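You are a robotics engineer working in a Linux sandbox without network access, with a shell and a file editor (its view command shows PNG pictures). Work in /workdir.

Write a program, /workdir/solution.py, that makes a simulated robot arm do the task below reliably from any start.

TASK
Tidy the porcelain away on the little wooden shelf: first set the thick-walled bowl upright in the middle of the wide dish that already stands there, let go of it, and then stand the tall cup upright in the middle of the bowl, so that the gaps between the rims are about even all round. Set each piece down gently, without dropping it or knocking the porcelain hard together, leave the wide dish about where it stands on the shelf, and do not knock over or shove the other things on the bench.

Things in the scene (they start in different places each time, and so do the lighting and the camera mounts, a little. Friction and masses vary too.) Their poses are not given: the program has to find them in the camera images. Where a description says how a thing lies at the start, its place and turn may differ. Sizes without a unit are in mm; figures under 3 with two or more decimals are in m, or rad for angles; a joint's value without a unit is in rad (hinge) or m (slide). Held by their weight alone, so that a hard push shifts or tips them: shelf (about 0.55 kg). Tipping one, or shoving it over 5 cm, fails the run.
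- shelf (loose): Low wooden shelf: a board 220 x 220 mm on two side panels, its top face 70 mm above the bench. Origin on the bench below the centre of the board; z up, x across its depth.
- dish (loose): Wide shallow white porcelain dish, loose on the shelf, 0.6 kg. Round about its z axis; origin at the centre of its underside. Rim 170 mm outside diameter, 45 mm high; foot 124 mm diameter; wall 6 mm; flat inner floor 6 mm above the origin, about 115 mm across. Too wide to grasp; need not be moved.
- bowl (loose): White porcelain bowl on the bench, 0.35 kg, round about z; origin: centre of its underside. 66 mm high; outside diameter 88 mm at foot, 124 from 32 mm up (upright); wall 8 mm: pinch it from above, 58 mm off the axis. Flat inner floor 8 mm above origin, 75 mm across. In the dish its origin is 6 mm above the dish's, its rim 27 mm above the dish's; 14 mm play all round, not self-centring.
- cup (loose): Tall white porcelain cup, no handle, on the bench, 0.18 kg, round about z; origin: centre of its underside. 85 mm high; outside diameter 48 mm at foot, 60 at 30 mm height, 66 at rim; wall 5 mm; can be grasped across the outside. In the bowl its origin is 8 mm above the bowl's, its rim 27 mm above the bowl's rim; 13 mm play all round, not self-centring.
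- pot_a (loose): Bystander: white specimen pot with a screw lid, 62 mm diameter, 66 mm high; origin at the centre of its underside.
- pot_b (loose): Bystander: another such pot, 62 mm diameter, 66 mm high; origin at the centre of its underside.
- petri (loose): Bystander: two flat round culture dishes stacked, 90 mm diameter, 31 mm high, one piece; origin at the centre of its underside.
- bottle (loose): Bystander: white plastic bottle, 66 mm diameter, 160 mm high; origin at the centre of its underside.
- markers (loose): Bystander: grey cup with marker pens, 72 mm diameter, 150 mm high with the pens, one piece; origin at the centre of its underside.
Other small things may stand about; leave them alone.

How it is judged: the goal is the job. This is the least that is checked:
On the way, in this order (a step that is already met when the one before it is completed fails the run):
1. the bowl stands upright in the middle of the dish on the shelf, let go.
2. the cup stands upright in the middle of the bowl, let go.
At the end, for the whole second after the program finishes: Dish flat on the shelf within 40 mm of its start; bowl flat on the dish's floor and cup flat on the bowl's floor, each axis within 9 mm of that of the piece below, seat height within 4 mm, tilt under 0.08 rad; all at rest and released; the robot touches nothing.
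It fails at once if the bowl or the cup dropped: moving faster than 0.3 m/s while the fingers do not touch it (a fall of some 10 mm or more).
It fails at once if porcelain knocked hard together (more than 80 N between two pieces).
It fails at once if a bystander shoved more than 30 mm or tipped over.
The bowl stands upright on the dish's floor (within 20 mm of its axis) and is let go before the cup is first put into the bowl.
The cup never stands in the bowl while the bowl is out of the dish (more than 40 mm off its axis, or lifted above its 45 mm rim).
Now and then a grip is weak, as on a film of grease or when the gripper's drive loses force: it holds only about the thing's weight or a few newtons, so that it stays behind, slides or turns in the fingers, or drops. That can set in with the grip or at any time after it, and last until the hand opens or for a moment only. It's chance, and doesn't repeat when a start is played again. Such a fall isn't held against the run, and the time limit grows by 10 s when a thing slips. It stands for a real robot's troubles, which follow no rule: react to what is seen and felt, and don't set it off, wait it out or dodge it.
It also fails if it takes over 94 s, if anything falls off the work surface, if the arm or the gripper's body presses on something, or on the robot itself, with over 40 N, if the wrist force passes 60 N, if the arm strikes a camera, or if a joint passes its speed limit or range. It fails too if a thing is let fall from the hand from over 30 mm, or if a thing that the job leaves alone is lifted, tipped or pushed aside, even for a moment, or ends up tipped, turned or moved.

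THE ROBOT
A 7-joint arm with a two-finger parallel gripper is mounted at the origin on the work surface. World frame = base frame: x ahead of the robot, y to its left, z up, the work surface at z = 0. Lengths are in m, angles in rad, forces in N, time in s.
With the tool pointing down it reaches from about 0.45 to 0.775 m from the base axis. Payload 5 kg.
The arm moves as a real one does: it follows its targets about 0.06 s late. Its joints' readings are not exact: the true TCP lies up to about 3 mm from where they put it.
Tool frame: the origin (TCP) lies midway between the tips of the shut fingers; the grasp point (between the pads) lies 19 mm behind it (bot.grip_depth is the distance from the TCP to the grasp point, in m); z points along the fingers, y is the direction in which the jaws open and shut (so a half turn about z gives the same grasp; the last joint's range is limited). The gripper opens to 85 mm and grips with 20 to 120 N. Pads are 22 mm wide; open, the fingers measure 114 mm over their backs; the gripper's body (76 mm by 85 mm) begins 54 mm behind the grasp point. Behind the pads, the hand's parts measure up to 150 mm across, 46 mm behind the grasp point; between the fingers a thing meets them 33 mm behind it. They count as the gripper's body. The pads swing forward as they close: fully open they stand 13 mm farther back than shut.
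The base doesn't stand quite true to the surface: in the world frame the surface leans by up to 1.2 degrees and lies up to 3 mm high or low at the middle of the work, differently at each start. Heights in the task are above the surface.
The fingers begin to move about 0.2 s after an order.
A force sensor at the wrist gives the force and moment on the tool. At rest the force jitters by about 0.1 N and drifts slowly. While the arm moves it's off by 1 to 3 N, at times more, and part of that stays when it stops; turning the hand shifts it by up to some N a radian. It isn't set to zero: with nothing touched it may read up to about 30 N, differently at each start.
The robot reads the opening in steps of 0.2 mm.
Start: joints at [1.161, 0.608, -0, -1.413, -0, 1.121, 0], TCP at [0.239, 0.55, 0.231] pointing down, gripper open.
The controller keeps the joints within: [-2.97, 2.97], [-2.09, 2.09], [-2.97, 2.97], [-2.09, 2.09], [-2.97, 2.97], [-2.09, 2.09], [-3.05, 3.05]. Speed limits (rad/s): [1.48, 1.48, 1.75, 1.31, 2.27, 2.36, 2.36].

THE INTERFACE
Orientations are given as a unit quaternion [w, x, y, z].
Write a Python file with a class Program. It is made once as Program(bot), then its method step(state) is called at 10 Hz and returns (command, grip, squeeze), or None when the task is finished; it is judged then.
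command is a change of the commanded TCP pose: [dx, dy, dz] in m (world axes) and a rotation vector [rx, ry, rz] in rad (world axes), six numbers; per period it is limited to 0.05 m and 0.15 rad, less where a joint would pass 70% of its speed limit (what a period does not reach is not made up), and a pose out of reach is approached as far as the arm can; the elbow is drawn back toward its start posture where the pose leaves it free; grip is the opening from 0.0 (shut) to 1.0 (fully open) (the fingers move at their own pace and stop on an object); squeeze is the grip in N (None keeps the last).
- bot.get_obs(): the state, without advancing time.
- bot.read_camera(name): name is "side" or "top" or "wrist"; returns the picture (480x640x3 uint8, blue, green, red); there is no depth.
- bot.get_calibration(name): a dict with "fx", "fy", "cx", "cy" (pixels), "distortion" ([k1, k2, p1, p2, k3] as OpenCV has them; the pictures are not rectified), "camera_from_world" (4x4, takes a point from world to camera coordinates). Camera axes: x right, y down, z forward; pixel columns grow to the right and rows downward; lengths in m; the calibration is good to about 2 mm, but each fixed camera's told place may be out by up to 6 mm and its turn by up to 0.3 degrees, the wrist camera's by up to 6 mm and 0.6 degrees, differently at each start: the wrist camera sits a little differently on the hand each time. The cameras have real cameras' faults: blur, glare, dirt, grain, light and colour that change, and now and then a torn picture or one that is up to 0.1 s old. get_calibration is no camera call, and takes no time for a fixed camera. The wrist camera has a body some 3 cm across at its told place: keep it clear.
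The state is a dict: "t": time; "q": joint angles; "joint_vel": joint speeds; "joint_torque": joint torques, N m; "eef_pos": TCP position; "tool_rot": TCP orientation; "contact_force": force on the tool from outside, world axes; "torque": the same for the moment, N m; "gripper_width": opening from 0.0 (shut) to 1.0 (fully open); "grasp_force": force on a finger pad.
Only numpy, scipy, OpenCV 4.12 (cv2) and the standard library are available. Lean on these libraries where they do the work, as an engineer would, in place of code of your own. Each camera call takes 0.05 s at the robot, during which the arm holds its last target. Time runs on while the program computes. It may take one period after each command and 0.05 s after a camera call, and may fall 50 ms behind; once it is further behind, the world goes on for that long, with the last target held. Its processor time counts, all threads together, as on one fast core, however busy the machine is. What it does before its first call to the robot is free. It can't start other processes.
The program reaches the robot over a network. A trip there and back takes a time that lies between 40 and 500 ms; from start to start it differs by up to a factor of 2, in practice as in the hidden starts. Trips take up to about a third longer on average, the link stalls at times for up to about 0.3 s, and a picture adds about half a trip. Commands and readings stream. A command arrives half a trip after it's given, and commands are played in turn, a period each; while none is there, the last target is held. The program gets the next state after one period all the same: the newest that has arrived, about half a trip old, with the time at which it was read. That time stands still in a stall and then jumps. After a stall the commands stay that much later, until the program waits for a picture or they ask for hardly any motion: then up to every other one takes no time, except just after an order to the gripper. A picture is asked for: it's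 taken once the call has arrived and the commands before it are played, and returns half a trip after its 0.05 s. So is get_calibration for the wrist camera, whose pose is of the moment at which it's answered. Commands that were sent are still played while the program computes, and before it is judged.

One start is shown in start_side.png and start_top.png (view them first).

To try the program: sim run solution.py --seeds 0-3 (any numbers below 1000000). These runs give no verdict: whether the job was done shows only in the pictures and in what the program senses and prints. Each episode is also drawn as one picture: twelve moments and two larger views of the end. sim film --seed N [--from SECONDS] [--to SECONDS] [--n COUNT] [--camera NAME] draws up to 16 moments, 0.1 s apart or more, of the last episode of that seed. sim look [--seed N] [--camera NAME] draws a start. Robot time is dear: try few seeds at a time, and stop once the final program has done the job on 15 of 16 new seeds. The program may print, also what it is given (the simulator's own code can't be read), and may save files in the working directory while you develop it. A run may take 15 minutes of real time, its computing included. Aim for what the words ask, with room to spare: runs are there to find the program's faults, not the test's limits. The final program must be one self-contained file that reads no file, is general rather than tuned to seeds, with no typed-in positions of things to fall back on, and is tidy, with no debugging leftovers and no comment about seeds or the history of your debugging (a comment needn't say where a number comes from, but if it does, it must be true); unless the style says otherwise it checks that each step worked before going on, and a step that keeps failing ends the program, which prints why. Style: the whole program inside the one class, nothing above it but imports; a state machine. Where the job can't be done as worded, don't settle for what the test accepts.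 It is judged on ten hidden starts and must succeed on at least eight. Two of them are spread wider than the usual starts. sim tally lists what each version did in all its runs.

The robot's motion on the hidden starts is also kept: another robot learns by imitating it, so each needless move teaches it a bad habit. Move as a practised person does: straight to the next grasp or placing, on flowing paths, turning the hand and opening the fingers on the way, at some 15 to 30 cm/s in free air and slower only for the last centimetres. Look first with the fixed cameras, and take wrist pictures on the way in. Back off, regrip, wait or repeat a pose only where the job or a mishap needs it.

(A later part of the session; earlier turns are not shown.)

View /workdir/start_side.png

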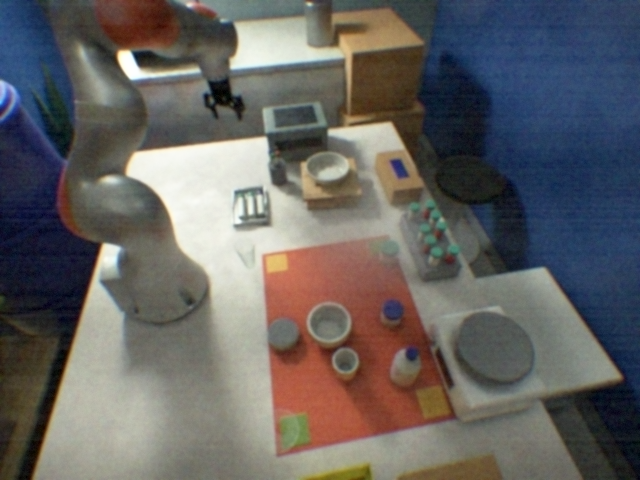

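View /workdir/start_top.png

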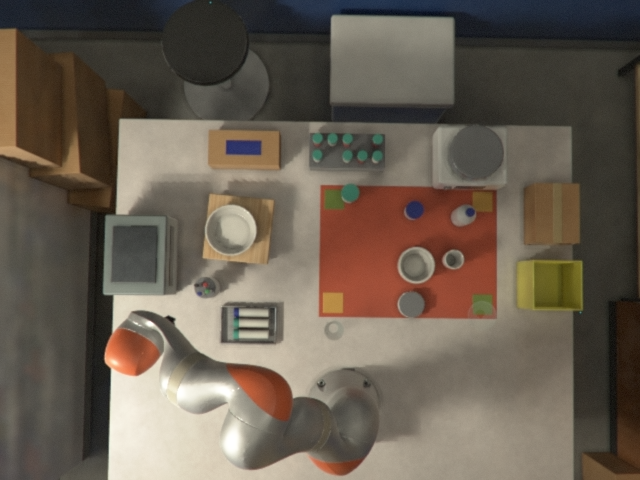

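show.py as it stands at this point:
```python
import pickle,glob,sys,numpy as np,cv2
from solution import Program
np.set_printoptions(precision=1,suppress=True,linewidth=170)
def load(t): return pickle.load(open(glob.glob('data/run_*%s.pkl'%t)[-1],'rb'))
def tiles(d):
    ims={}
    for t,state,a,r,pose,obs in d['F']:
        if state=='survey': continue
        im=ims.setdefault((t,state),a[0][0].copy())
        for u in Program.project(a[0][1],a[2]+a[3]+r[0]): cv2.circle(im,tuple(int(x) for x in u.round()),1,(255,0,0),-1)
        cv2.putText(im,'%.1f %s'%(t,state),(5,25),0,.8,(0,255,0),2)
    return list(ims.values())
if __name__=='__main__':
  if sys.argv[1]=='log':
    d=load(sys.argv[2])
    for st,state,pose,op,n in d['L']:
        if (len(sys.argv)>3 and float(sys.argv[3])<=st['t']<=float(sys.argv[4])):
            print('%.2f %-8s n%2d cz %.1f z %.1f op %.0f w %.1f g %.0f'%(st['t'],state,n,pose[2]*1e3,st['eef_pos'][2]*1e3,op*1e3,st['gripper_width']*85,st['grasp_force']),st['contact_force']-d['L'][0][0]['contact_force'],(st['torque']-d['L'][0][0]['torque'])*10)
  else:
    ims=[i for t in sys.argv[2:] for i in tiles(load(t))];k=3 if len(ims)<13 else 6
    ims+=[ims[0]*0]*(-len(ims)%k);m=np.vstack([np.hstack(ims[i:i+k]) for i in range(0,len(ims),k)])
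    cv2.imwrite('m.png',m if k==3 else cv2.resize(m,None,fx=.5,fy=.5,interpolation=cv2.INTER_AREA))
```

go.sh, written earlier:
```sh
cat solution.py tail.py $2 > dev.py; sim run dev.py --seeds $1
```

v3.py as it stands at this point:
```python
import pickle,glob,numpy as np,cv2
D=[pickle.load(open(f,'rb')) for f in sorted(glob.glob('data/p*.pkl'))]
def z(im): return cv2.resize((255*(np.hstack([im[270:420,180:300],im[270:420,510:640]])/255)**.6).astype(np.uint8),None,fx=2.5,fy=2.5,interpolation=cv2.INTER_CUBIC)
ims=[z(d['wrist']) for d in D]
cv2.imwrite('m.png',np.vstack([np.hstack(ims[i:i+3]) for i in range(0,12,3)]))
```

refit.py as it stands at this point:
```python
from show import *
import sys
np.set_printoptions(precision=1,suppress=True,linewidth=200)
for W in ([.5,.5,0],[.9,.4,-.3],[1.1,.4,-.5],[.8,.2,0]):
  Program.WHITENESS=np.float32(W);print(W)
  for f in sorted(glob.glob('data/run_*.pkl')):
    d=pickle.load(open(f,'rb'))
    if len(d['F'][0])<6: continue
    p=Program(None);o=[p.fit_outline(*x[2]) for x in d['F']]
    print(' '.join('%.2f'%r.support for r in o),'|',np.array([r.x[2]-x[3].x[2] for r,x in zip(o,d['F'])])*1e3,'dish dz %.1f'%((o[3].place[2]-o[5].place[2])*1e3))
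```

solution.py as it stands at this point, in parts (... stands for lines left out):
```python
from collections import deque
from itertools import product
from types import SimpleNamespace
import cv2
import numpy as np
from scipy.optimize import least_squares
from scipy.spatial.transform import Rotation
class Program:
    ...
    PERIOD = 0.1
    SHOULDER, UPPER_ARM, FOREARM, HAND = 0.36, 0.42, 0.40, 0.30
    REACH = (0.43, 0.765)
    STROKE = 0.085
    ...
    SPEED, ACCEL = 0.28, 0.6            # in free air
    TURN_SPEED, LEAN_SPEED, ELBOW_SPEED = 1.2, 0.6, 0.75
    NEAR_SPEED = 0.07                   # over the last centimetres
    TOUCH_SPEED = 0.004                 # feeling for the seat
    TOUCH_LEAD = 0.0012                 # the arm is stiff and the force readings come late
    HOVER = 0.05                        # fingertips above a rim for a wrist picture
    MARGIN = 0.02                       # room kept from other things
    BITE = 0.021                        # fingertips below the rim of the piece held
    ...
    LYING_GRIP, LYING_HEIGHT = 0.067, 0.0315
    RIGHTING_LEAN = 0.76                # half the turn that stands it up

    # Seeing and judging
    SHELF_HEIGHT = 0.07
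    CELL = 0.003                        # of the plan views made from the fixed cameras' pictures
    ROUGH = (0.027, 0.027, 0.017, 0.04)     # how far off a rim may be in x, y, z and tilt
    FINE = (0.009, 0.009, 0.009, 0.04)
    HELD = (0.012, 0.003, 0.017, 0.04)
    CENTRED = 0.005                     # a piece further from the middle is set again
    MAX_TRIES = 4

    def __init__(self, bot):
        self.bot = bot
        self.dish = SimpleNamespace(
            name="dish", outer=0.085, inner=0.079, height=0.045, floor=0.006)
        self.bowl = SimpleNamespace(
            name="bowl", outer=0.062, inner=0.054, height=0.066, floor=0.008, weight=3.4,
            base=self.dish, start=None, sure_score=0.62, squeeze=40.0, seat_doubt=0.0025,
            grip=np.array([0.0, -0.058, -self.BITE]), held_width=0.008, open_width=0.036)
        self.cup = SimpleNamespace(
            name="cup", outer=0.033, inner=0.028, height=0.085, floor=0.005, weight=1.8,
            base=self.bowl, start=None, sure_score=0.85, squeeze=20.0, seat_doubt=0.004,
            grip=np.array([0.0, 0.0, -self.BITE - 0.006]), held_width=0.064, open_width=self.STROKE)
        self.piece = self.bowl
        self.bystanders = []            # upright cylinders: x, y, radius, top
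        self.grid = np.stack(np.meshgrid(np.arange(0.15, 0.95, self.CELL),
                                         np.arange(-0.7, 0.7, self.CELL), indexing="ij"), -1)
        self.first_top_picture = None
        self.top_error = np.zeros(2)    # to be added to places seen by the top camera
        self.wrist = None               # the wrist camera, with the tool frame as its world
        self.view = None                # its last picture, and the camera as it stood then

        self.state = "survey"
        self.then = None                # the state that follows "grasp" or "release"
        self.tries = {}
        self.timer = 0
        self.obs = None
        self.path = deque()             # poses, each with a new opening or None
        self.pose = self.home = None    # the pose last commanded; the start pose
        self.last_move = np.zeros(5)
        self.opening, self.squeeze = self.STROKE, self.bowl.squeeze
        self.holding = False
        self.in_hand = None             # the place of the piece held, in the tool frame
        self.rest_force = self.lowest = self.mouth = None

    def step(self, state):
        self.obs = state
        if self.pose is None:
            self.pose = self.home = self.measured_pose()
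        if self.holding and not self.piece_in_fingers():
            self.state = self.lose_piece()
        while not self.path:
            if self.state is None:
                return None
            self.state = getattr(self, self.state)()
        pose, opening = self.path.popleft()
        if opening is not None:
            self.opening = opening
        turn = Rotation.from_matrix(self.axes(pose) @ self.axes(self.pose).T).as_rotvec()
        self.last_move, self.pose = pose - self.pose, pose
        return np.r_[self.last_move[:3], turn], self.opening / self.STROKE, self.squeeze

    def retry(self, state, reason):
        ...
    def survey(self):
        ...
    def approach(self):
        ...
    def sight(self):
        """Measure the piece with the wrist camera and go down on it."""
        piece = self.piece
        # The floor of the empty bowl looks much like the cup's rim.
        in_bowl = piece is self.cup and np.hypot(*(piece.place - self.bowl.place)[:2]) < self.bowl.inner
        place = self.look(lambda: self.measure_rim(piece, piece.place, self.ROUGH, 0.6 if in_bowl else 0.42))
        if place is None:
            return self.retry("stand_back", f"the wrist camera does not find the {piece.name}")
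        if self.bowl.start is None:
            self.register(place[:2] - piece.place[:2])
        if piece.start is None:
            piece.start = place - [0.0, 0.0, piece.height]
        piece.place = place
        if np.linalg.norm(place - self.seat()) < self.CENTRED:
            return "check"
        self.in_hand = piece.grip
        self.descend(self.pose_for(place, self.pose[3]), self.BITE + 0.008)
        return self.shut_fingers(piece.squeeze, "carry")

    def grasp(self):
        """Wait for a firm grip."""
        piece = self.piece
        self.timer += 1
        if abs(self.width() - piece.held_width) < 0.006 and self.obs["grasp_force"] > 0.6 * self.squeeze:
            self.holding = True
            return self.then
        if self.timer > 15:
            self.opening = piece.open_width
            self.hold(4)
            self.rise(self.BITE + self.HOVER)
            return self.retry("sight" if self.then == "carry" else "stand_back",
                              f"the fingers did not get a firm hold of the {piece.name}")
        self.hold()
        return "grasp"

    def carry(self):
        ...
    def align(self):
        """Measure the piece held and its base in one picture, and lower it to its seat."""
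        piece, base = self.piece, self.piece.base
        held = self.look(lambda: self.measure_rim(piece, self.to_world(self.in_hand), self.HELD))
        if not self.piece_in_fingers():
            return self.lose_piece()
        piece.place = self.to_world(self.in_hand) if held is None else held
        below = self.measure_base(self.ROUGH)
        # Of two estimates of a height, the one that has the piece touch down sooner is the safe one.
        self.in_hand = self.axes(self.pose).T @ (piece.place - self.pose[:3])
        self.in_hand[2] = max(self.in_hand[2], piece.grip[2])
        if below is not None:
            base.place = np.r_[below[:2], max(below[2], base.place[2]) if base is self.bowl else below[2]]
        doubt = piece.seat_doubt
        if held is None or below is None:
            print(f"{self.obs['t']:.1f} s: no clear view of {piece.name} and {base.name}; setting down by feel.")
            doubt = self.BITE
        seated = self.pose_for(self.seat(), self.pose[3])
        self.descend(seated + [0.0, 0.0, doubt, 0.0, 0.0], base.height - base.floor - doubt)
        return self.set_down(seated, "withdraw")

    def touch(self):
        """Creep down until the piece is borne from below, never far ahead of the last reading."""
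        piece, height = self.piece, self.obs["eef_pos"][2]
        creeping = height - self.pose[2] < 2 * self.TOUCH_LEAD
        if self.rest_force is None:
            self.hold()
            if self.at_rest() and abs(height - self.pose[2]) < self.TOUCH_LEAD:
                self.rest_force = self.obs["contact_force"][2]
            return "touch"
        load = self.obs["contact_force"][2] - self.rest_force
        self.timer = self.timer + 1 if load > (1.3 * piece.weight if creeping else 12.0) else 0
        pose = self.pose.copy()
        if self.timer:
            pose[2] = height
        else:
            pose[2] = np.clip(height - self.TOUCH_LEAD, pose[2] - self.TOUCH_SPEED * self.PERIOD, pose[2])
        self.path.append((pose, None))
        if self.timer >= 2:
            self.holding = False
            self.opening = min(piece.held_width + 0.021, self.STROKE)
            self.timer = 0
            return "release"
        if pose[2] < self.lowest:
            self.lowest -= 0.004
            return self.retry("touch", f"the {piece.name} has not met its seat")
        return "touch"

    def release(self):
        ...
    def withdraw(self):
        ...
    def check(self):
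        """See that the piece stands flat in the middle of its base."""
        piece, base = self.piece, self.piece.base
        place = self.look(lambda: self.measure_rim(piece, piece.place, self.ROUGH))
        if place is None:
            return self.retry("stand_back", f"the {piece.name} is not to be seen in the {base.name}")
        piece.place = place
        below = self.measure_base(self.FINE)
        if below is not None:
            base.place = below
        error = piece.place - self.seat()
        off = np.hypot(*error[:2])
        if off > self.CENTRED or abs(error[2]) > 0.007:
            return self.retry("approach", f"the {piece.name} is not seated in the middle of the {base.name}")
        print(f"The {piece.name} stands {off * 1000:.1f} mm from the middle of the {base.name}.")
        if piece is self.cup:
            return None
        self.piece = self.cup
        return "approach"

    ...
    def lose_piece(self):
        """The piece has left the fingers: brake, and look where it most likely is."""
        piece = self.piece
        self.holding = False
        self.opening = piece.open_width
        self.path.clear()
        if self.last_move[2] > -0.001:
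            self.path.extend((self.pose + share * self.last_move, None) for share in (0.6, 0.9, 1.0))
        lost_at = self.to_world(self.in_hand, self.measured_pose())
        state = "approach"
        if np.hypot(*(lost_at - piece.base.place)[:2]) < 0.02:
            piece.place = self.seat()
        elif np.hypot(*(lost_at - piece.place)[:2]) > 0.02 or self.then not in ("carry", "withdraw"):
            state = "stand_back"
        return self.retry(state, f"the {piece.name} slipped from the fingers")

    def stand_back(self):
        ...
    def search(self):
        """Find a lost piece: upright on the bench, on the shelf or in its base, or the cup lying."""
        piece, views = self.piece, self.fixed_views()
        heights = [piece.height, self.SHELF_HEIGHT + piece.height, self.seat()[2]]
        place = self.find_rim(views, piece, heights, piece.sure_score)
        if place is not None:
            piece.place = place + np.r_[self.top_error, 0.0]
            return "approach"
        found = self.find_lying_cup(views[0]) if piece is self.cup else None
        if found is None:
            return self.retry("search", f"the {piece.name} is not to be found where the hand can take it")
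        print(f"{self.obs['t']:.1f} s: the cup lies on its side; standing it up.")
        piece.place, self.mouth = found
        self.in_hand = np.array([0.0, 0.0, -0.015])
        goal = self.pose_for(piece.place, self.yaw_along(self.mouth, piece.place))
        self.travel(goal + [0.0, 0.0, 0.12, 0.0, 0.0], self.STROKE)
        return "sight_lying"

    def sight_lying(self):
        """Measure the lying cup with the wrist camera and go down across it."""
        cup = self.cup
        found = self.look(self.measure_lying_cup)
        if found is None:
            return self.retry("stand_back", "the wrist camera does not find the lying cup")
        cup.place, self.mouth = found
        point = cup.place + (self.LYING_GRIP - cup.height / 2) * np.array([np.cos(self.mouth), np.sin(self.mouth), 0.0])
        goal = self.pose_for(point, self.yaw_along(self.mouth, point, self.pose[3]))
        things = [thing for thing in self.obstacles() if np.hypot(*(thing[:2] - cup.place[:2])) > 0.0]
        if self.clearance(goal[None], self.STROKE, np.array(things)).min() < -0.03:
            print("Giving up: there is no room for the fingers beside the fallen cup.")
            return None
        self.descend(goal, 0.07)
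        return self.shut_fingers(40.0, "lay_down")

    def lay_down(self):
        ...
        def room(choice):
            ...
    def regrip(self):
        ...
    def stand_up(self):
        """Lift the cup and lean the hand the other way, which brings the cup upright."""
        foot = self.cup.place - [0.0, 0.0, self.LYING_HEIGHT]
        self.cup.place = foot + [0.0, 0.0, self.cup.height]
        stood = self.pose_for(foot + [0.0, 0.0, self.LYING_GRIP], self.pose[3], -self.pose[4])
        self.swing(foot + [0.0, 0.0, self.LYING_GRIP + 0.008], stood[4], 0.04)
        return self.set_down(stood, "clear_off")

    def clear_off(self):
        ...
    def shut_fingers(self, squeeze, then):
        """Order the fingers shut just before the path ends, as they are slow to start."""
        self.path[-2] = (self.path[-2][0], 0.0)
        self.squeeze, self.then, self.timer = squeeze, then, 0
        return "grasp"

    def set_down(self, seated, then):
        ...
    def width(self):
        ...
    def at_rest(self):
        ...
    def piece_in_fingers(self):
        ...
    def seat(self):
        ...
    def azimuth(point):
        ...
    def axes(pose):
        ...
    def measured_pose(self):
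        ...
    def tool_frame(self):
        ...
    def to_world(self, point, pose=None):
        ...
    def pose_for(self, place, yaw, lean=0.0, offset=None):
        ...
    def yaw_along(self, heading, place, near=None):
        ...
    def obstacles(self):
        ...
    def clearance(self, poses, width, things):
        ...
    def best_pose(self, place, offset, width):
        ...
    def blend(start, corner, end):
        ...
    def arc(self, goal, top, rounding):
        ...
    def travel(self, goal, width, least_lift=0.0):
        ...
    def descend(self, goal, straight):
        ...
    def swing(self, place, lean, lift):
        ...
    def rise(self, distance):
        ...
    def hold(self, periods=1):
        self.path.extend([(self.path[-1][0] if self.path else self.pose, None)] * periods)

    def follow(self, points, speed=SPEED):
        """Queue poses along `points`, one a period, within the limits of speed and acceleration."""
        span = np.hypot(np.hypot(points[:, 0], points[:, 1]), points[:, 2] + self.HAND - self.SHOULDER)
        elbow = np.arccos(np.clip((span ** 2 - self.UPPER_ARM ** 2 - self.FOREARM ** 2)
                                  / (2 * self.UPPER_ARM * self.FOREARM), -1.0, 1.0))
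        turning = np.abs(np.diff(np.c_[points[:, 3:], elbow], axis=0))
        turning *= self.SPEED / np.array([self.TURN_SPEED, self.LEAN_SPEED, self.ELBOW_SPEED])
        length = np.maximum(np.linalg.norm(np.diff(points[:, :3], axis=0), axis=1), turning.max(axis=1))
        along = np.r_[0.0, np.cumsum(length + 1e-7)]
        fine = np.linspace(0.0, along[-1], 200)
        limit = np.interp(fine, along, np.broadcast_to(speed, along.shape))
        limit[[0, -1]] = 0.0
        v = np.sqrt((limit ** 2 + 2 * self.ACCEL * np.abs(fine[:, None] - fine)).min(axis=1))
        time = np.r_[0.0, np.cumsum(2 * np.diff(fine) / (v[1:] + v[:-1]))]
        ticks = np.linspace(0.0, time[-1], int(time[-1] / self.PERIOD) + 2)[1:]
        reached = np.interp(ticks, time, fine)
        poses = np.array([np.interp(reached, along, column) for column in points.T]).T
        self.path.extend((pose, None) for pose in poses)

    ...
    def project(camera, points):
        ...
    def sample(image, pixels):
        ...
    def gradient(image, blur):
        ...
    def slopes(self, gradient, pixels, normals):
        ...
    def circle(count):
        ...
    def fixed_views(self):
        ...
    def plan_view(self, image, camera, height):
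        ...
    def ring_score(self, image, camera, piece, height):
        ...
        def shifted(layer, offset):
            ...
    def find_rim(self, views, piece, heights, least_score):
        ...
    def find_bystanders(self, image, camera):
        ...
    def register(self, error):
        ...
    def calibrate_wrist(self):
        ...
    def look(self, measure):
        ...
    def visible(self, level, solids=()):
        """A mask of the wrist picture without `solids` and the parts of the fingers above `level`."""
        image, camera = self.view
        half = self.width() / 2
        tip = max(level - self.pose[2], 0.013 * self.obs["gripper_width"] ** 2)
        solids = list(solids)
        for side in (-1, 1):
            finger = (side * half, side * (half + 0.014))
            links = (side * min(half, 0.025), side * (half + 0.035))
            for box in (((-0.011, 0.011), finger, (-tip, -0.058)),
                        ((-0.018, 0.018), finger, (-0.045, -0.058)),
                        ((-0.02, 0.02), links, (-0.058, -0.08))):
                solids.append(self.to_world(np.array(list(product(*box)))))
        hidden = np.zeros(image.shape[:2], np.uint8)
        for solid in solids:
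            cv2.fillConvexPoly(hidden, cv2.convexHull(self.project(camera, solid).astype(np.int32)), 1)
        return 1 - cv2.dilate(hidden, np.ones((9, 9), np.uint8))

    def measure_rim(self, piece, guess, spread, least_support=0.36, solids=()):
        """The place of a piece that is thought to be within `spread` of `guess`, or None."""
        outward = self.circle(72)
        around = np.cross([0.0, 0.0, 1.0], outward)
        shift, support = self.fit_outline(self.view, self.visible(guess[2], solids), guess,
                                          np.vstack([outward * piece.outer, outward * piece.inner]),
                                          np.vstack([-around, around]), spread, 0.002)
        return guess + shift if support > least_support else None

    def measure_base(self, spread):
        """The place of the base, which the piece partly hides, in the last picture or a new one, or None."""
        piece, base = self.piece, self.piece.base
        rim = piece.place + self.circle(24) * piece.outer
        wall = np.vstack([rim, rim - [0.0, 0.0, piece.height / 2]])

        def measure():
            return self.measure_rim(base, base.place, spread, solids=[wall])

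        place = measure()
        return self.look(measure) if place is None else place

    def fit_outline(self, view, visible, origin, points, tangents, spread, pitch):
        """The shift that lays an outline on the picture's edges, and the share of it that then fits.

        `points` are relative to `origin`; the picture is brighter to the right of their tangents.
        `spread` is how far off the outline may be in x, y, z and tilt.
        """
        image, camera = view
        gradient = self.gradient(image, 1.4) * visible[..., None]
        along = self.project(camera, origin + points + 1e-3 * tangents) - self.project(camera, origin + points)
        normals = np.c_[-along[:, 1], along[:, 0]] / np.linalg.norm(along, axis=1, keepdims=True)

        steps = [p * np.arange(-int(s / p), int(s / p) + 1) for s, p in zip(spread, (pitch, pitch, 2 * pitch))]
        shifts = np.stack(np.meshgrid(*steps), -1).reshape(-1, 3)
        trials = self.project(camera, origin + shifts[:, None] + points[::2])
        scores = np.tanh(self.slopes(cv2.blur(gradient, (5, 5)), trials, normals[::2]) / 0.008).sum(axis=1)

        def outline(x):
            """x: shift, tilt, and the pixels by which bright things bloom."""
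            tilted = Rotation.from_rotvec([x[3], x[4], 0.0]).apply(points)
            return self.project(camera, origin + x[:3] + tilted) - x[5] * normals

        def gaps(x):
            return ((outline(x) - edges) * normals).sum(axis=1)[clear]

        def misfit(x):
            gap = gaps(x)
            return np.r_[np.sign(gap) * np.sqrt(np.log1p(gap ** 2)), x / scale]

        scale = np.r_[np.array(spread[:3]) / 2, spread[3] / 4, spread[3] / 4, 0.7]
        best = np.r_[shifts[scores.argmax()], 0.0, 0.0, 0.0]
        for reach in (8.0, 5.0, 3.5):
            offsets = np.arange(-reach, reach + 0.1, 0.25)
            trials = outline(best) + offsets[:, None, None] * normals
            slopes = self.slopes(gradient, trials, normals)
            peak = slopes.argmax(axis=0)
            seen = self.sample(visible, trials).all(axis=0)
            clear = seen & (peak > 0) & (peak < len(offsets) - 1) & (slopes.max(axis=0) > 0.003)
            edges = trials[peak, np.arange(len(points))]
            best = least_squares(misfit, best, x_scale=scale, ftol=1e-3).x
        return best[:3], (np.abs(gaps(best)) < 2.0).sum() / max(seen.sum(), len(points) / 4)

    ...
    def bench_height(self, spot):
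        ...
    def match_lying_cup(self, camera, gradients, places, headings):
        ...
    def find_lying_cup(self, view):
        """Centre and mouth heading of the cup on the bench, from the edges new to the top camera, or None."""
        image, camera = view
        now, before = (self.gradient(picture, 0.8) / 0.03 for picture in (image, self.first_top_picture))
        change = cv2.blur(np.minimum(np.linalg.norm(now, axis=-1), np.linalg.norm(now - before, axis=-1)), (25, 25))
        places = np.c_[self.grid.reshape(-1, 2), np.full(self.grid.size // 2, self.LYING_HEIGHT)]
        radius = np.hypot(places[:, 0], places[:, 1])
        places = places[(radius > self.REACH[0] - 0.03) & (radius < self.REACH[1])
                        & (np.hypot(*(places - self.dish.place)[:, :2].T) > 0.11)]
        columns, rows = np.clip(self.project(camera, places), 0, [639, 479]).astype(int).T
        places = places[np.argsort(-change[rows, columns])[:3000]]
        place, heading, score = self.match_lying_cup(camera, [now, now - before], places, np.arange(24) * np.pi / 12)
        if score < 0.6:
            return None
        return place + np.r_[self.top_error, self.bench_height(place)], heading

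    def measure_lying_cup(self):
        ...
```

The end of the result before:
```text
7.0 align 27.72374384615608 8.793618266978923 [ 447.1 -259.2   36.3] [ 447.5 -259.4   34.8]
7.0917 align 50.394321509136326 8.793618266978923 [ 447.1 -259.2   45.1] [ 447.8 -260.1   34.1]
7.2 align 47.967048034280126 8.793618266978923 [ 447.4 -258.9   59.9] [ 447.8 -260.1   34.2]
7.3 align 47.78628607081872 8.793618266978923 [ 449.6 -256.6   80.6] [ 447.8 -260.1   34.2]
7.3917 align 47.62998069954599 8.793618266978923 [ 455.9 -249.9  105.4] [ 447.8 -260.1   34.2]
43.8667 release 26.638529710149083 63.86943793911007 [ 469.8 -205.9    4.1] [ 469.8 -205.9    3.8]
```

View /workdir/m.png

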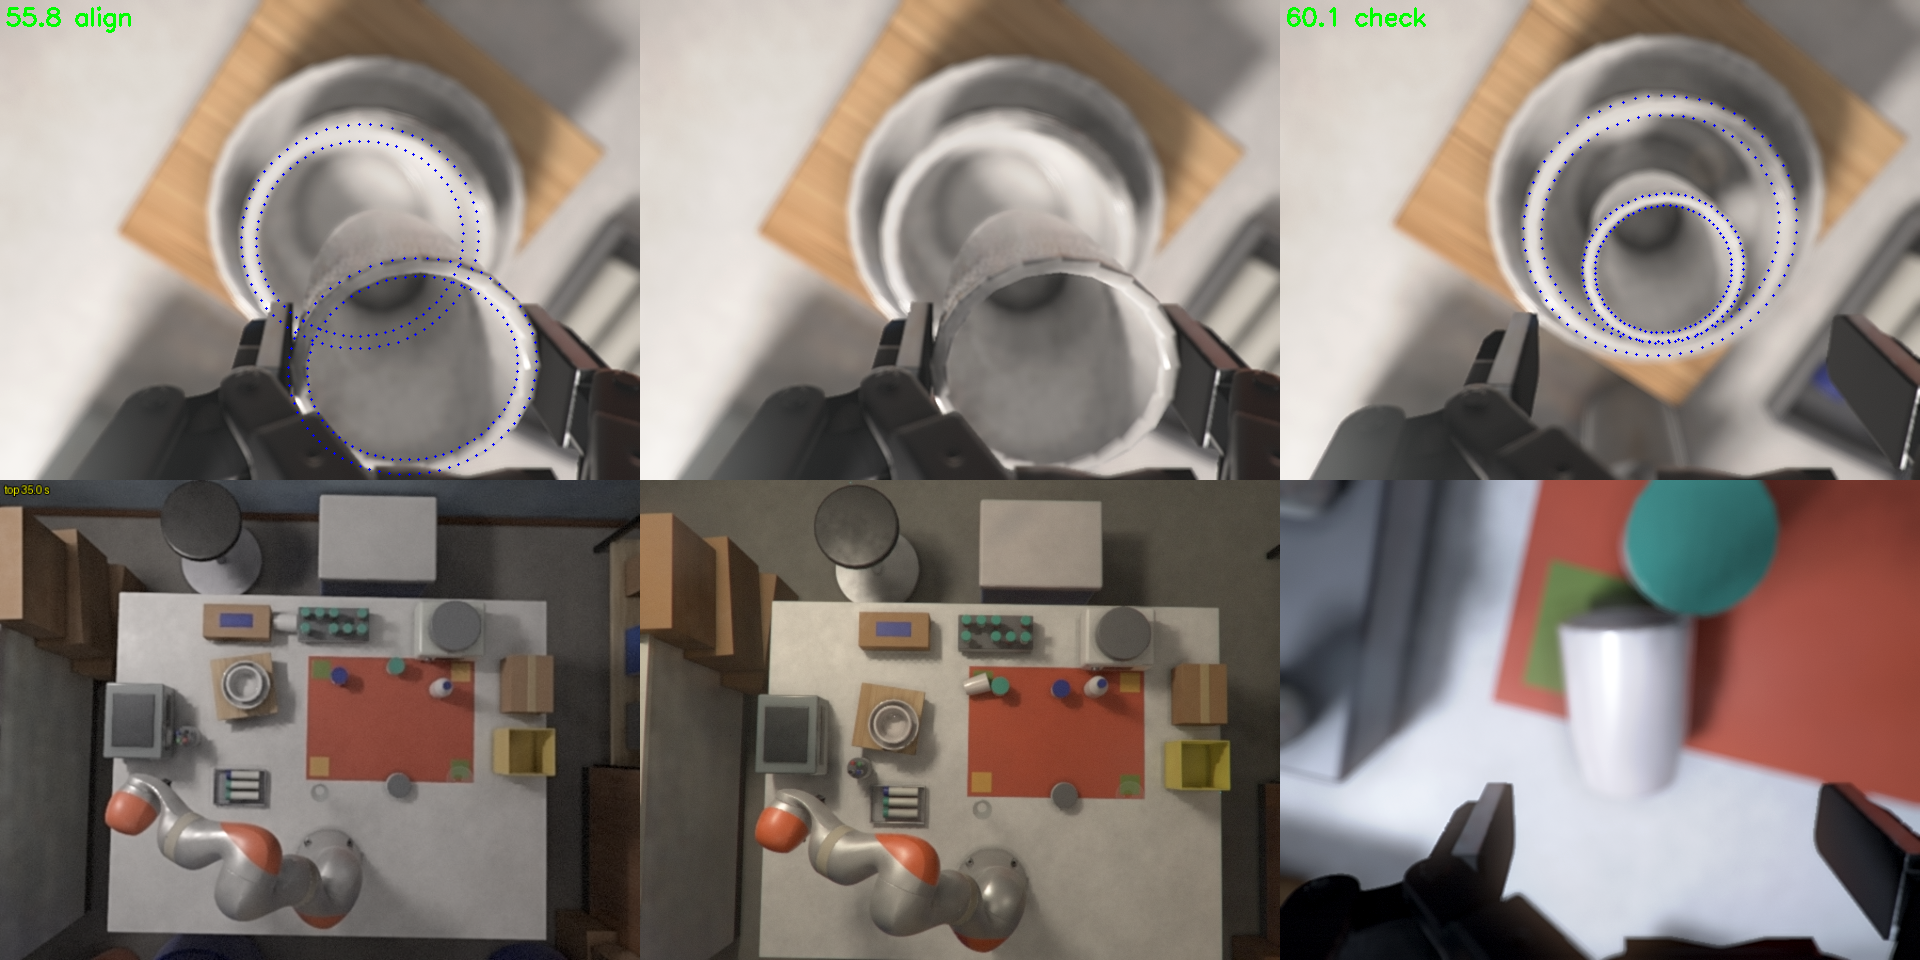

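```bash
cd /workdir; python3 show.py log 2124 6.2 8
```

```text
6.31 grasp    n 2 cz 42.1 z 80.1 op 36 w 35.9 g 0 [ 0.3 -0.9  1.4] [-0.9 -1.7 -1.2]
6.40 grasp    n 1 cz 35.7 z 64.9 op 0 w 35.9 g 0 [ 0.7 -1.3  0.1] [-1.  -1.3 -1.2]
6.50 grasp    n 0 cz 33.1 z 52.5 op 0 w 35.9 g 0 [ 0.2 -0.5 -0.3] [-0.9 -1.4 -1. ]
6.57 grasp    n 0 cz 33.1 z 46.8 op 0 w 35.9 g 0 [-0.5  0.3 -0.3] [-0.8 -1.3 -1.1]
6.57 grasp    n 0 cz 33.1 z 46.8 op 0 w 35.9 g 0 [-0.5  0.3 -0.3] [-0.8 -1.3 -1.1]
6.57 grasp    n 0 cz 33.1 z 46.8 op 0 w 35.9 g 0 [-0.5  0.3 -0.3] [-0.8 -1.3 -1.1]
6.89 grasp    n 0 cz 33.1 z 35.7 op 0 w 22.8 g 0 [ 0.1 -0.2  0.4] [-0.8 -1.6 -1. ]
7.00 align    n29 cz 36.3 z 34.8 op 0 w 8.8 g 39 [ 1.1 -2.1 27.6] [-1.4 -4.7 -0.1]
7.09 align    n28 cz 45.1 z 34.1 op 0 w 8.8 g 45 [-7.1 -4.9 49.6] [-6.2 11.4 -0.6]
7.20 align    n27 cz 59.9 z 34.2 op 0 w 8.8 g 45 [-6.7 -4.8 47.3] [-5.6 10.6 -0.7]
7.30 align    n26 cz 80.6 z 34.2 op 0 w 8.8 g 44 [-6.8 -4.6 47.1] [-5.4 10.4 -0.7]
7.39 align    n25 cz 105.4 z 34.2 op 0 w 8.8 g 45 [-6.7 -4.5 46.9] [-5.2 10.4 -0.6]
7.50 align    n24 cz 128.2 z 34.7 op 0 w 7.3 g 35 [-1.6 -0.6 -0.3] [-2.1  1.8  1.2]
7.61 align    n23 cz 146.5 z 40.8 op 0 w 7.3 g 29 [-0.1 -0.3 -2.4] [-1.7 -1.1 -1.3]
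7.68 align    n22 cz 160.1 z 49.3 op 0 w 7.3 g 22 [-0.5  0.  -2.8] [-0.9 -1.6 -1.2]
7.80 approach n 2 cz 168.3 z 69.2 op 36 w 0.5 g 0 [-0.3 -0.8  0.1] [-1.  -1.4 -1.1]
7.89 approach n 1 cz 172.3 z 89.7 op 36 w 0.0 g 0 [ 0.3 -2.8  0.3] [-1.2 -1.2 -1.3]
7.98 approach n 0 cz 173.7 z 112.0 op 36 w 0.0 g 0 [-1.1 -1.4 -0.4] [-1.2 -1.1 -1.2]
```

```bash
cd /workdir; python3 - <<'E'
s=open('/workdir/solution.py').read()
def rep(a,b,c=1):
    global s
    assert a in s,a
    s=s.replace(a,b)
def between(a,b,new):
    global s
    i=s.index(a);j=s.index(b,i);s=s[:i]+new+s[j:]
rep("# poses, each with a new opening or None","# poses yet to be commanded, one a period")
rep('''        pose, opening = self.path.popleft()
        if opening is not None:
            self.opening = opening
''','''        pose = self.path.popleft()
''')
rep("self.path.append((pose, None))","self.path.append(pose)")
rep("self.path.extend((self.pose + share * self.last_move, None) for share","self.path.extend(self.pose + share * self.last_move for share")
rep("[(self.path[-1][0] if self.path else self.pose, None)] * periods","[self.path[-1] if self.path else self.pose] * periods")
rep('''        poses = np.array([np.interp(reached, along, column) for column in points.T]).T
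        self.path.extend((pose, None) for pose in poses)
''','''        self.path.extend(np.array([np.interp(reached, along, column) for column in points.T]).T)
''')
rep('''        """Order the fingers shut just before the path ends, as they are slow to start."""
        self.path[-2] = (self.path[-2][0], 0.0)
''','''        """Have the path followed by a grasp."""
''')
s=s.replace("shut_fingers(","take_hold(")
rep('''        """Wait for a firm grip."""
        piece = self.piece
''','''        """Shut the fingers and wait for a firm grip."""
        piece = self.piece
        self.opening = 0.0
''')
between("        # The floor of the empty bowl","        if place is None:",'''        # The floor of the empty bowl looks much like the cup's rim, so ask for a better fit there.
        in_bowl = piece is self.cup and np.hypot(*(piece.place - self.bowl.place)[:2]) < self.bowl.inner
        needed = self.CLEAR_FIT if in_bowl else self.FAIR_FIT
        place = self.look(lambda: self.measure_rim(piece, piece.place, self.ROUGH, needed))
''')
between("        below = self.measure_base(self.ROUGH)","        seated = self.pose_for(self.seat()",'''        self.in_hand = self.axes(self.pose).T @ (piece.place - self.pose[:3])
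        self.in_hand[2] = max(self.in_hand[2], piece.grip[2])       # it can only have slid down
        below = self.measure_base(self.ROUGH if base is self.dish else self.SEATED)
        if below is not None:
            base.place = below
        if held is None or below is None:
            print(f"{self.obs['t']:.1f} s: no clear view of {piece.name} and {base.name}; going by feel.")
            doubt = self.BITE
        else:
            doubt = piece.seat_doubt * (1 if self.support > self.CLEAR_FIT else 2)
''')
rep("seat_doubt=0.004","seat_doubt=0.0045")
rep("    HELD = (","    SEATED = (0.014, 0.014, 0.001, 0.04)\n    HELD = (")
rep("    CENTRED = 0.005 ","    FAIR_FIT, CLEAR_FIT = 0.36, 0.6     # shares of an outline that lie on edges in the picture\n    CENTRED = 0.005 ")
rep("least_support=0.36","needed=FAIR_FIT")
between("        shift, support = self.fit_outline(self.view","    def measure_base",'''        shift, self.support = self.fit_outline(self.view, self.visible(guess[2], solids), guess,
                                               np.vstack([outward * piece.outer, outward * piece.inner]),
                                               np.vstack([-around, around]), spread, 0.002)
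        return guess + shift if self.support > needed else None

''')
rep("as it stood then\n","as it stood then\n        self.support = 0.0              # how well the last rim fitted\n")
rep("if piece is self.cup else None","if piece is self.cup and piece.start is not None else None")
rep("self.LYING_GRIP + 0.008]","self.LYING_GRIP + 0.011]")
rep("if score < 0.6:","if score < 0.65:")
open('/workdir/solution.py','w').write(s)
E
cat > white.py <<'E'
from show import *
np.set_printoptions(precision=1,suppress=True,linewidth=200)
def wh(im):
    f=im.astype(np.float32);r=f[...,2:];m=np.clip(((r-f[...,1:2])/(r+1)-.08)/.35,0,1);return np.clip((1-m)*f+m*r*1.08,0,255).astype(np.uint8)
p=Program(None);S=[];ims=[]
for f in sorted(glob.glob('data/p*.pkl')):
    d=pickle.load(open(f,'rb'));v=[(d[n],d[n+'_c']) for n in('top','side')];w=[(wh(a),b) for a,b in v];p.bystanders=p.find_bystanders(*w[0])
    print([None if (q:=p.find_rim(w,pc,[h],.5)) is None else (round(1e3*np.linalg.norm(q-p.find_rim(v,pc,[h],.5))),p.find_rim(w,pc,[h],pc.sure_score) is not None) for pc,h in((p.bowl,.066),(p.cup,.085))])
ims=[w[0][0]]
for f in sorted(glob.glob('data/run_*.pkl')):
    d=pickle.load(open(f,'rb'))
    for x in d['F']:
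        if len(x)<6 or len(x[2])==8: continue
        a=x[2]
        if x[1]=='sight' and x[3][1]>.6 and a[2][2]<.1:
            r=p.fit_outline((wh(a[0][0]),a[0][1]),*a[1:]);S.append((round(r[1],2),round(1e3*np.linalg.norm(r[0]-x[3][0]),1)));last=wh(a[0][0])
        if x[1]=='align' and abs(np.linalg.norm(a[3][0])-.062)<1e-4 and a[5][0]>.02:
            r=p.fit_outline(*a[:5],p.SEATED,a[6]);print('bowl base',f[-9:],round(x[3][1],2),x[3][0]*1e3,'->',round(r[1],2),r[0]*1e3)
print([(float(a),float(b)) for a,b in sorted(S)]);cv2.imwrite('m.png',np.hstack([ims[0],last]))
E
python3 white.py
```

View /workdir/m.png

```text
[None, (764, False)]
[(6, False), (168, False)]
[(0, True), (3, False)]
[(3, False), None]
[(0, True), None]
[None, None]
[(3, True), (4, False)]
[None, None]
[(20, False), (0, False)]
[(3, False), (62, False)]
[(3, True), None]
[(0, False), (485, False)]
bowl base 23095.pkl 0.83 [-0.2 -1.1  0. ] -> 0.85 [-0.1 -1.1  0. ]
bowl base 23096.pkl 0.91 [ 1.7  1.5 -1.3] -> 0.86 [ 1.7  1.5 -0.6]
bowl base 25846.pkl 0.9 [ 0.5  1.1 -2.2] -> 0.86 [ 0.5  1.  -1.1]
bowl base 28073.pkl 0.88 [ 0.8 -0.1 -0.2] -> 0.88 [ 0.8 -0.1 -0.1]
bowl base 29041.pkl 0.93 [ 0.4  0.3 -1.1] -> 0.91 [ 0.3  0.3 -0.3]
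bowl base 29042.pkl 0.95 [ 0.8  0.4 -1.3] -> 0.97 [ 0.7  0.5 -0.4]
bowl base 4_455.pkl 0.49 [ -1.9   9.7 -17.3] -> 0.64 [-1.6  3.2 -0.3]
bowl base 4_455.pkl 0.47 [  0.2   6.1 -17.1] -> 0.69 [ 0.3 -0.1 -0.3]
bowl base 4_455.pkl 0.47 [  0.1   6.3 -17.4] -> 0.7 [ 0.3  0.2 -0.5]
bowl base 4_455.pkl 0.49 [-2.6  2.4 -2.9] -> 0.32 [-5.   7.1 -0.3]
bowl base _2124.pkl 0.85 [0.6 1.  0.3] -> 0.85 [0.6 1.  0.2]
[(0.73, 4.0), (0.76, 9.2), (0.81, 3.9), (0.82, 2.7), (0.83, 0.0), (0.83, 5.1), (0.83, 6.5), (0.84, 1.2), (0.84, 3.1), (0.84, 7.6), (0.84, 12.0), (0.85, 7.2), (0.86, 3.5), (0.86, 4.2), (0.87, 3.8), (0.87, 7.3), (0.9, 4.1), (0.91, 3.4), (0.91, 4.4), (0.92, 3.2), (0.92, 4.4), (0.93, 3.4), (0.94, 6.0), (1.0, 4.3)]
```

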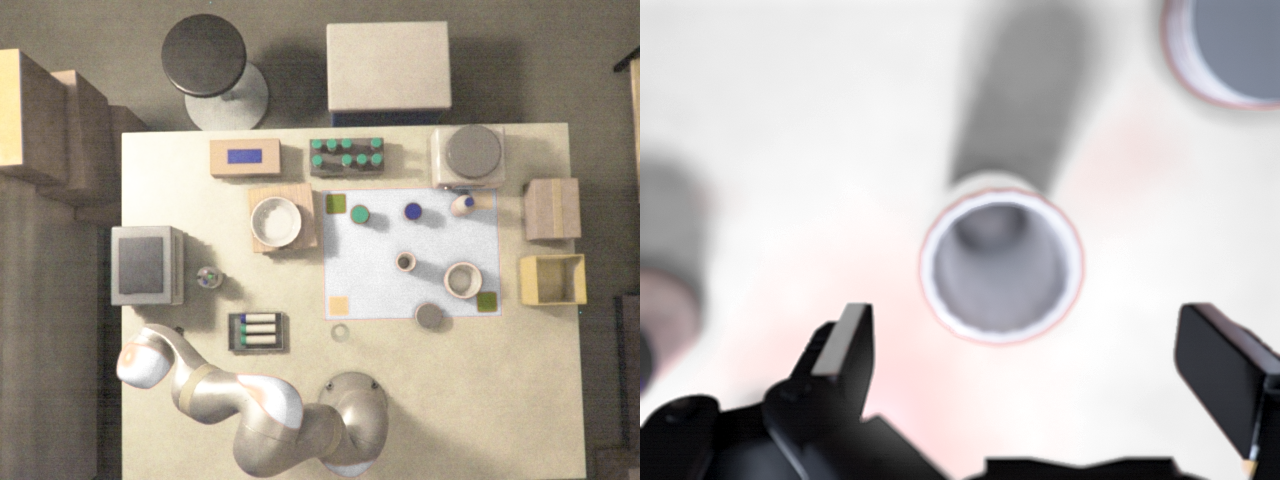

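```bash
cd /workdir; python3 - <<'E'
s=open('/workdir/solution.py').read()
def rep(a,b,c=1):
    global s
    assert a in s,a
    s=s.replace(a,b)
rep('''        below = self.measure_base(self.ROUGH if base is self.dish else self.SEATED)
''','''        if base is self.dish:
            below = self.measure_base(self.ROUGH, self.FAIR_FIT)
        else:
            below = self.measure_base(self.SEATED, self.CLEAR_FIT)
''')
rep("self.measure_base(self.FINE)","self.measure_base(self.FINE, self.FAIR_FIT)")
rep("def measure_base(self, spread):","def measure_base(self, spread, needed):")
rep("spread, solids=[wall])","spread, needed, [wall])")
open('/workdir/solution.py','w').write(s)
E
cat > mv.py <<'E'

_Logged = Program
class Program(_Logged):
    moved=False
    def carry(s):
        if s.moved: return super().carry()
        pc=s.piece;spot=np.r_[(0.46,0.145) if pc is s.bowl else (0.62,0.13),pc.place[2]]
        g=s.best_pose(spot,s.in_hand,pc.held_width);pc.place=spot
        s.travel(g+[0,0,.016,0,0],pc.held_width,.08);return s.set_down(g,'put')
    def put(s):
        s.rise(.07)
        if s.piece is s.bowl: s.piece=s.cup;return 'approach'
        return 'back'
    def back(s):
        s.opening=.085;s.travel(s.home,.085);s.hold(5);return 'again'
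    def again(s):
        pose,obs=s.pose,s.obs;_Base.__init__(s,s.bot);s.pose=s.home=pose;s.obs=obs;s.moved=True;return 'survey'
E
sh go.sh 5,2 mv.py
```

```text
seed 5: ran (56.71 s, 0.78 s of it while the program computed)
  peaks (forces smoothed over 0.04 s; joint_speed as a share of its limit): {'wrist_N': 14.73, 'joint_speed': 0.59}
  printed:
       touch t=13.0 at +8.6 mm, in hand [  0. -58. -21.] peak 18
       touch t=25.4 at +5.1 mm, in hand [  0.   0. -27.] peak 15
       touch t=40.6 at -2.4 mm, in hand [ -1.3 -57.  -18.2] peak 6
    The bowl stands 0.4 mm from the middle of the dish.
    47.5 s: no clear view of cup and bowl; going by feel.
       touch t=53.6 at +3.8 mm, in hand [ -0.   0. -27.] peak 3
    The cup stands 2.0 mm from the middle of the bowl.
    su:1.00(2,1,2) si:0.89(3,-4,-11) si:0.91(-1,-1,-10) su:1.00(2,1,2) si:0.86(-2,-0,-4) al:0.74(-0,-2,-3) al:0.88(-2,-1,-0) ch:0.88(1,-0,-3) ch:0.80(0,-0,-2) si:0.87(4,1,-6) al:0.22(5,-2,-14) al:0.23(5,-2,-15) al:0.90(-0,1,0) ch:0.78(2,-1,-1) ch:0.78(-0,-0,0)
    tag 1799215112_5214
seed 2: ran (61.56 s, 0.8 s of it while the program computed)
  peaks (forces smoothed over 0.04 s; joint_speed as a share of its limit): {'wrist_N': 21.24, 'joint_speed': 0.49}
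  printed:
       touch t=12.9 at +12.6 mm, in hand [  0. -58. -21.] peak 11
       touch t=25.2 at +2.6 mm, in hand [  0.   0. -27.] peak 22
       touch t=42.0 at -4.9 mm, in hand [ -0.9 -57.8 -18.9] peak 20
    The bowl stands 0.6 mm from the middle of the dish.
    50.1 s: no clear view of cup and bowl; going by feel.
       touch t=58.4 at -1.7 mm, in hand [  0.  -0. -27.] peak 18
    The cup stands 0.1 mm from the middle of the bowl.
    su:1.00(-6,1,-0) si:0.72(-8,-6,-11) si:0.85(1,2,-8) su:1.00(-6,1,-0) si:0.55(-9,-5,-5) al:0.79(-1,-1,-2) al:0.71(-2,2,0) ch:0.82(1,-1,-4) ch:0.83(0,-0,-3) si:0.97(-2,5,-8) al:0.34(-5,2,-5) al:0.32(-4,1,-3) al:0.75(-1,-1,-0) ch:0.84(-0,-0,-2) ch:0.85(-0,-0,1)
    tag 1799215112_5215
seed 2 drawn, picture: /workdir/pics/film_44_2.png
seed 5 drawn, picture: /workdir/pics/film_44_5.png
2 run
```

```bash
cd /workdir; cat > v7.py <<'E'
from show import *
rows=[];p=Program(None)
for t in('5214','5215'):
    d=load(t);F=[x for x in d['F'] if x[1]=='align'];S=[x for x in d['F'] if x[1]=='sight']
    rows.append(np.hstack([S[2][2][0][0],S[3][2][0][0],F[2][2][0][0]]))
    for pc,h in((p.bowl,.066),(p.cup,.085)):
        print(pc.name,[th for th in np.arange(.5,1.6,.1).round(1) if p.find_rim(d['V'][1],pc,[h],th) is not None][-1])
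cv2.imwrite('m.png',np.vstack(rows))
E
python3 v7.py
```

View /workdir/m.png

```text
bowl 1.0
cup 0.8
bowl 0.9
cup 0.9
```

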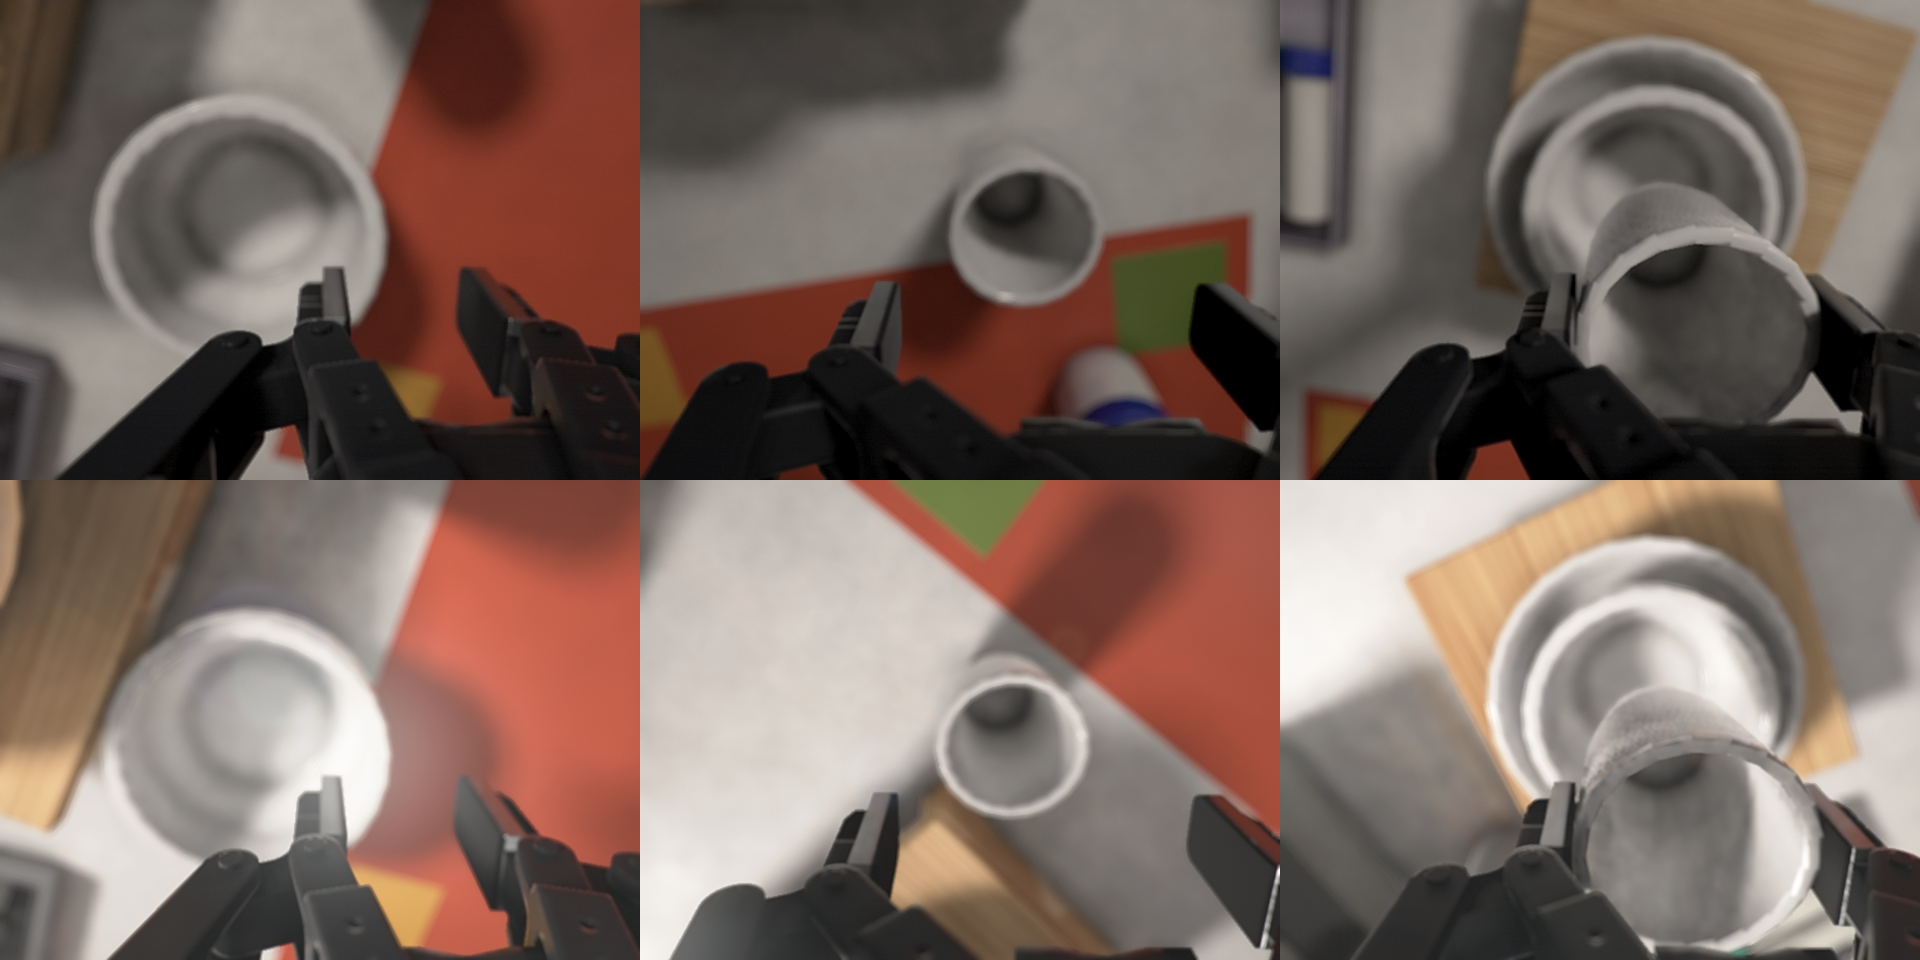

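```bash
cd /workdir; cat > hc.py <<'E'
from show import *
np.set_printoptions(precision=1,suppress=True,linewidth=250)
src=open('solution.py').read()
def variant(pol,prior,palm):
    s=src
    if pol:
        s=s.replace("scores = np.tanh(self.slopes(cv2.blur(gradient, (5, 5)), trials, normals[::2]) / 0.008).sum(axis=1)","sl=self.slopes(cv2.blur(gradient, (5, 5)), trials, normals[::2]);scores = np.tanh(np.maximum(sl,-%f*sl) / 0.008).sum(axis=1)"%pol)
        s=s.replace("            peak = slopes.argmax","            slopes=np.maximum(slopes,-%f*slopes)\n            peak = slopes.argmax"%pol)
    if prior: s=s.replace("        def outline(x):","        scores=scores-%f*((shifts/spread[:3])**2).sum(1)\n        def outline(x):"%prior)
    if palm: s=s.replace("        hidden = np.zeros","        solids.append(self.to_world(np.array(list(product((-0.04,%f),(-.04,.04),(-.07,-.08))))))\n        hidden = np.zeros"%palm)
    g={};exec(s,g);return g['Program'](None)
C=[]
for f in sorted(glob.glob('data/run_*.pkl')):
    d=pickle.load(open(f,'rb'))
    if len(d['F'][0])<6: continue
    E=[]
    for t,state,a,r,pose,obs in d['F']:
        view,org,pts,pl=((a[0],a[1]),a[3],a[4],r.place) if len(a)==8 else (a[0],a[2],a[3],a[2]+r[0])
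        E.append((t,state,np.linalg.norm(pts[0]),org,np.r_[pose,0][:5],obs,view,pl))
    for i,e in enumerate(E):
        if e[1]=='align' and E[i-1][1]=='sight' and e[2]<.04:
            ch=[x for x in E[i:] if x[1]=='check']
            L=[l for l in d['L'] if e[0]<l[0]['t'] and l[1]=='release']
            if L and ch and abs(ch[0][0]-e[0])<12: C.append((e,ch[0][7][2]-L[0][2][2]))
for v in ((0,0,0),(0,0,.04),(0,3,.04),(.5,3,.04),(.3,3,.04),(.5,3,0),(0,3,.03)):
    p=variant(*v);o=[]
    for e,z in C:
        p.pose,p.obs,p.view=e[4],e[5],e[6];q=p.measure_rim(p.cup,e[3],p.HELD,0);o.append([p.support,(q[2]-e[4][2]-z)*1e3,np.hypot(*(q-e[3])[:2])*1e3])
    o=np.array(o);print(v,'\n ',(o[:,0]*100).astype(int),'\n ',o[:,1],o[:,1].std().round(1),'\n ',o[:,2])
E
python3 hc.py
```

```text
(0, 0, 0) 
  [58 78 72 60 66 60 60 58 69 54 56 50 58 76 59 59 60 57 63 21 34] 
  [ 1.2  2.3 -1.1  1.   1.1 -0.8  1.8  0.7  0.9  1.5 -0.3 -4.2 -0.2  1.7  2.2  0.9  0.9  2.4  1.6 -9.5 -4.3] 2.8 
  [0.6 0.8 1.3 0.5 0.8 1.6 0.3 0.1 0.7 1.1 0.8 1.8 1.1 0.7 0.2 0.7 0.7 1.3 1.7 5.8 5.4]
(0, 0, 0.04) 
  [65 93 86 69 52 89 75 86 83 69 88 83 80 38 87 90 95 90 77 61 52] 
  [-0.7  1.5 -0.6  0.2  2.  -4.6  0.2 -1.   2.5 -6.   0.5 -1.5  1.3 -1.4 -2.3 -3.4 -3.9 -3.  -4.2  3.8 -4.6] 2.6 
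  [1.3 0.7 1.4 0.6 0.7 3.  0.5 0.9 0.2 1.5 0.7 1.  0.6 2.5 2.5 2.1 2.5 2.1 0.7 1.7 1.5]
(0, 3, 0.04) 
  [65 90 86 69 52 92 75 83 83 61 88 83 80 91 71 90 95 85 77 61 52] 
  [-0.8  1.4 -0.6 -0.   1.9 -4.4  0.2 -0.6  2.5 -3.   0.5 -2.   1.3  1.3 -3.7 -3.5 -3.6 -2.9 -4.5  3.8 -6.4] 2.7 
  [1.3 0.7 1.4 0.5 0.7 3.  0.5 0.7 0.2 0.8 0.7 1.2 0.6 0.9 3.4 2.2 2.3 2.1 0.8 1.7 2.3]
(0.5, 3, 0.04) 
  [65 90 86 69 52 92 75 83 41 61 88 83 80 91 73 80 80 87 77 61 80] 
  [-0.8  1.4 -0.6 -0.   1.9 -4.7  0.2 -0.6 -4.6 -3.   0.5 -2.   1.3  1.3 -0.8 -1.5 -1.1 -0.8 -4.5  3.8  1.2] 2.2 
  [1.3 0.7 1.4 0.5 0.7 3.1 0.5 0.7 2.4 0.8 0.7 1.2 0.6 0.9 1.4 1.1 1.  1.  0.8 1.7 1.4]
(0.3, 3, 0.04) 
  [65 90 86 69 52 92 75 83 41 61 88 83 80 91 90 90 85 90 77 61 66] 
  [-0.8  1.4 -0.6 -0.   1.9 -4.7  0.2 -0.6 -4.6 -3.   0.5 -2.   1.3  1.3  1.2 -2.5 -3.2 -0.9 -4.5  3.8 -5.6] 2.5 
  [1.3 0.7 1.4 0.5 0.7 3.1 0.5 0.7 2.4 0.8 0.7 1.2 0.6 0.9 0.6 1.8 2.1 1.  0.8 1.7 2.2]
(0.5, 3, 0) 
  [61 81 68 63 64 67 59 62 73 50 71 61 61 78 63 64 64 62 66 64 64] 
  [ 1.   2.2  0.7 -1.6  0.8  1.4  0.4  0.9  1.7 -6.7  0.9  1.1  0.7  2.3  2.   0.9  1.3  2.3  1.9  4.3  2.3] 2.0 
  [0.6 0.8 0.7 1.1 0.9 0.5 0.6 0.1 0.4 1.6 0.8 0.5 0.7 0.5 0.4 0.8 0.7 1.2 1.8 1.3 1.7]
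(0, 3, 0.03) 
  [57 90 89 77 83 74 76 67 92 75 84 72 82 94 69 71 76 69 56 94 29] 
  [  1.    1.8   1.3   0.7   2.2  -2.7   1.6   0.6   2.7  -3.4   1.7   1.3   2.4   2.3  -0.1  -1.8  -2.6  -2.9  -3.4   5.5 -10. ] 3.2 
  [0.6 0.8 0.8 0.5 0.6 2.2 0.4 0.3 0.2 0.5 0.7 0.5 0.5 0.4 1.5 1.4 2.  2.1 0.3 1.  4. ]
```

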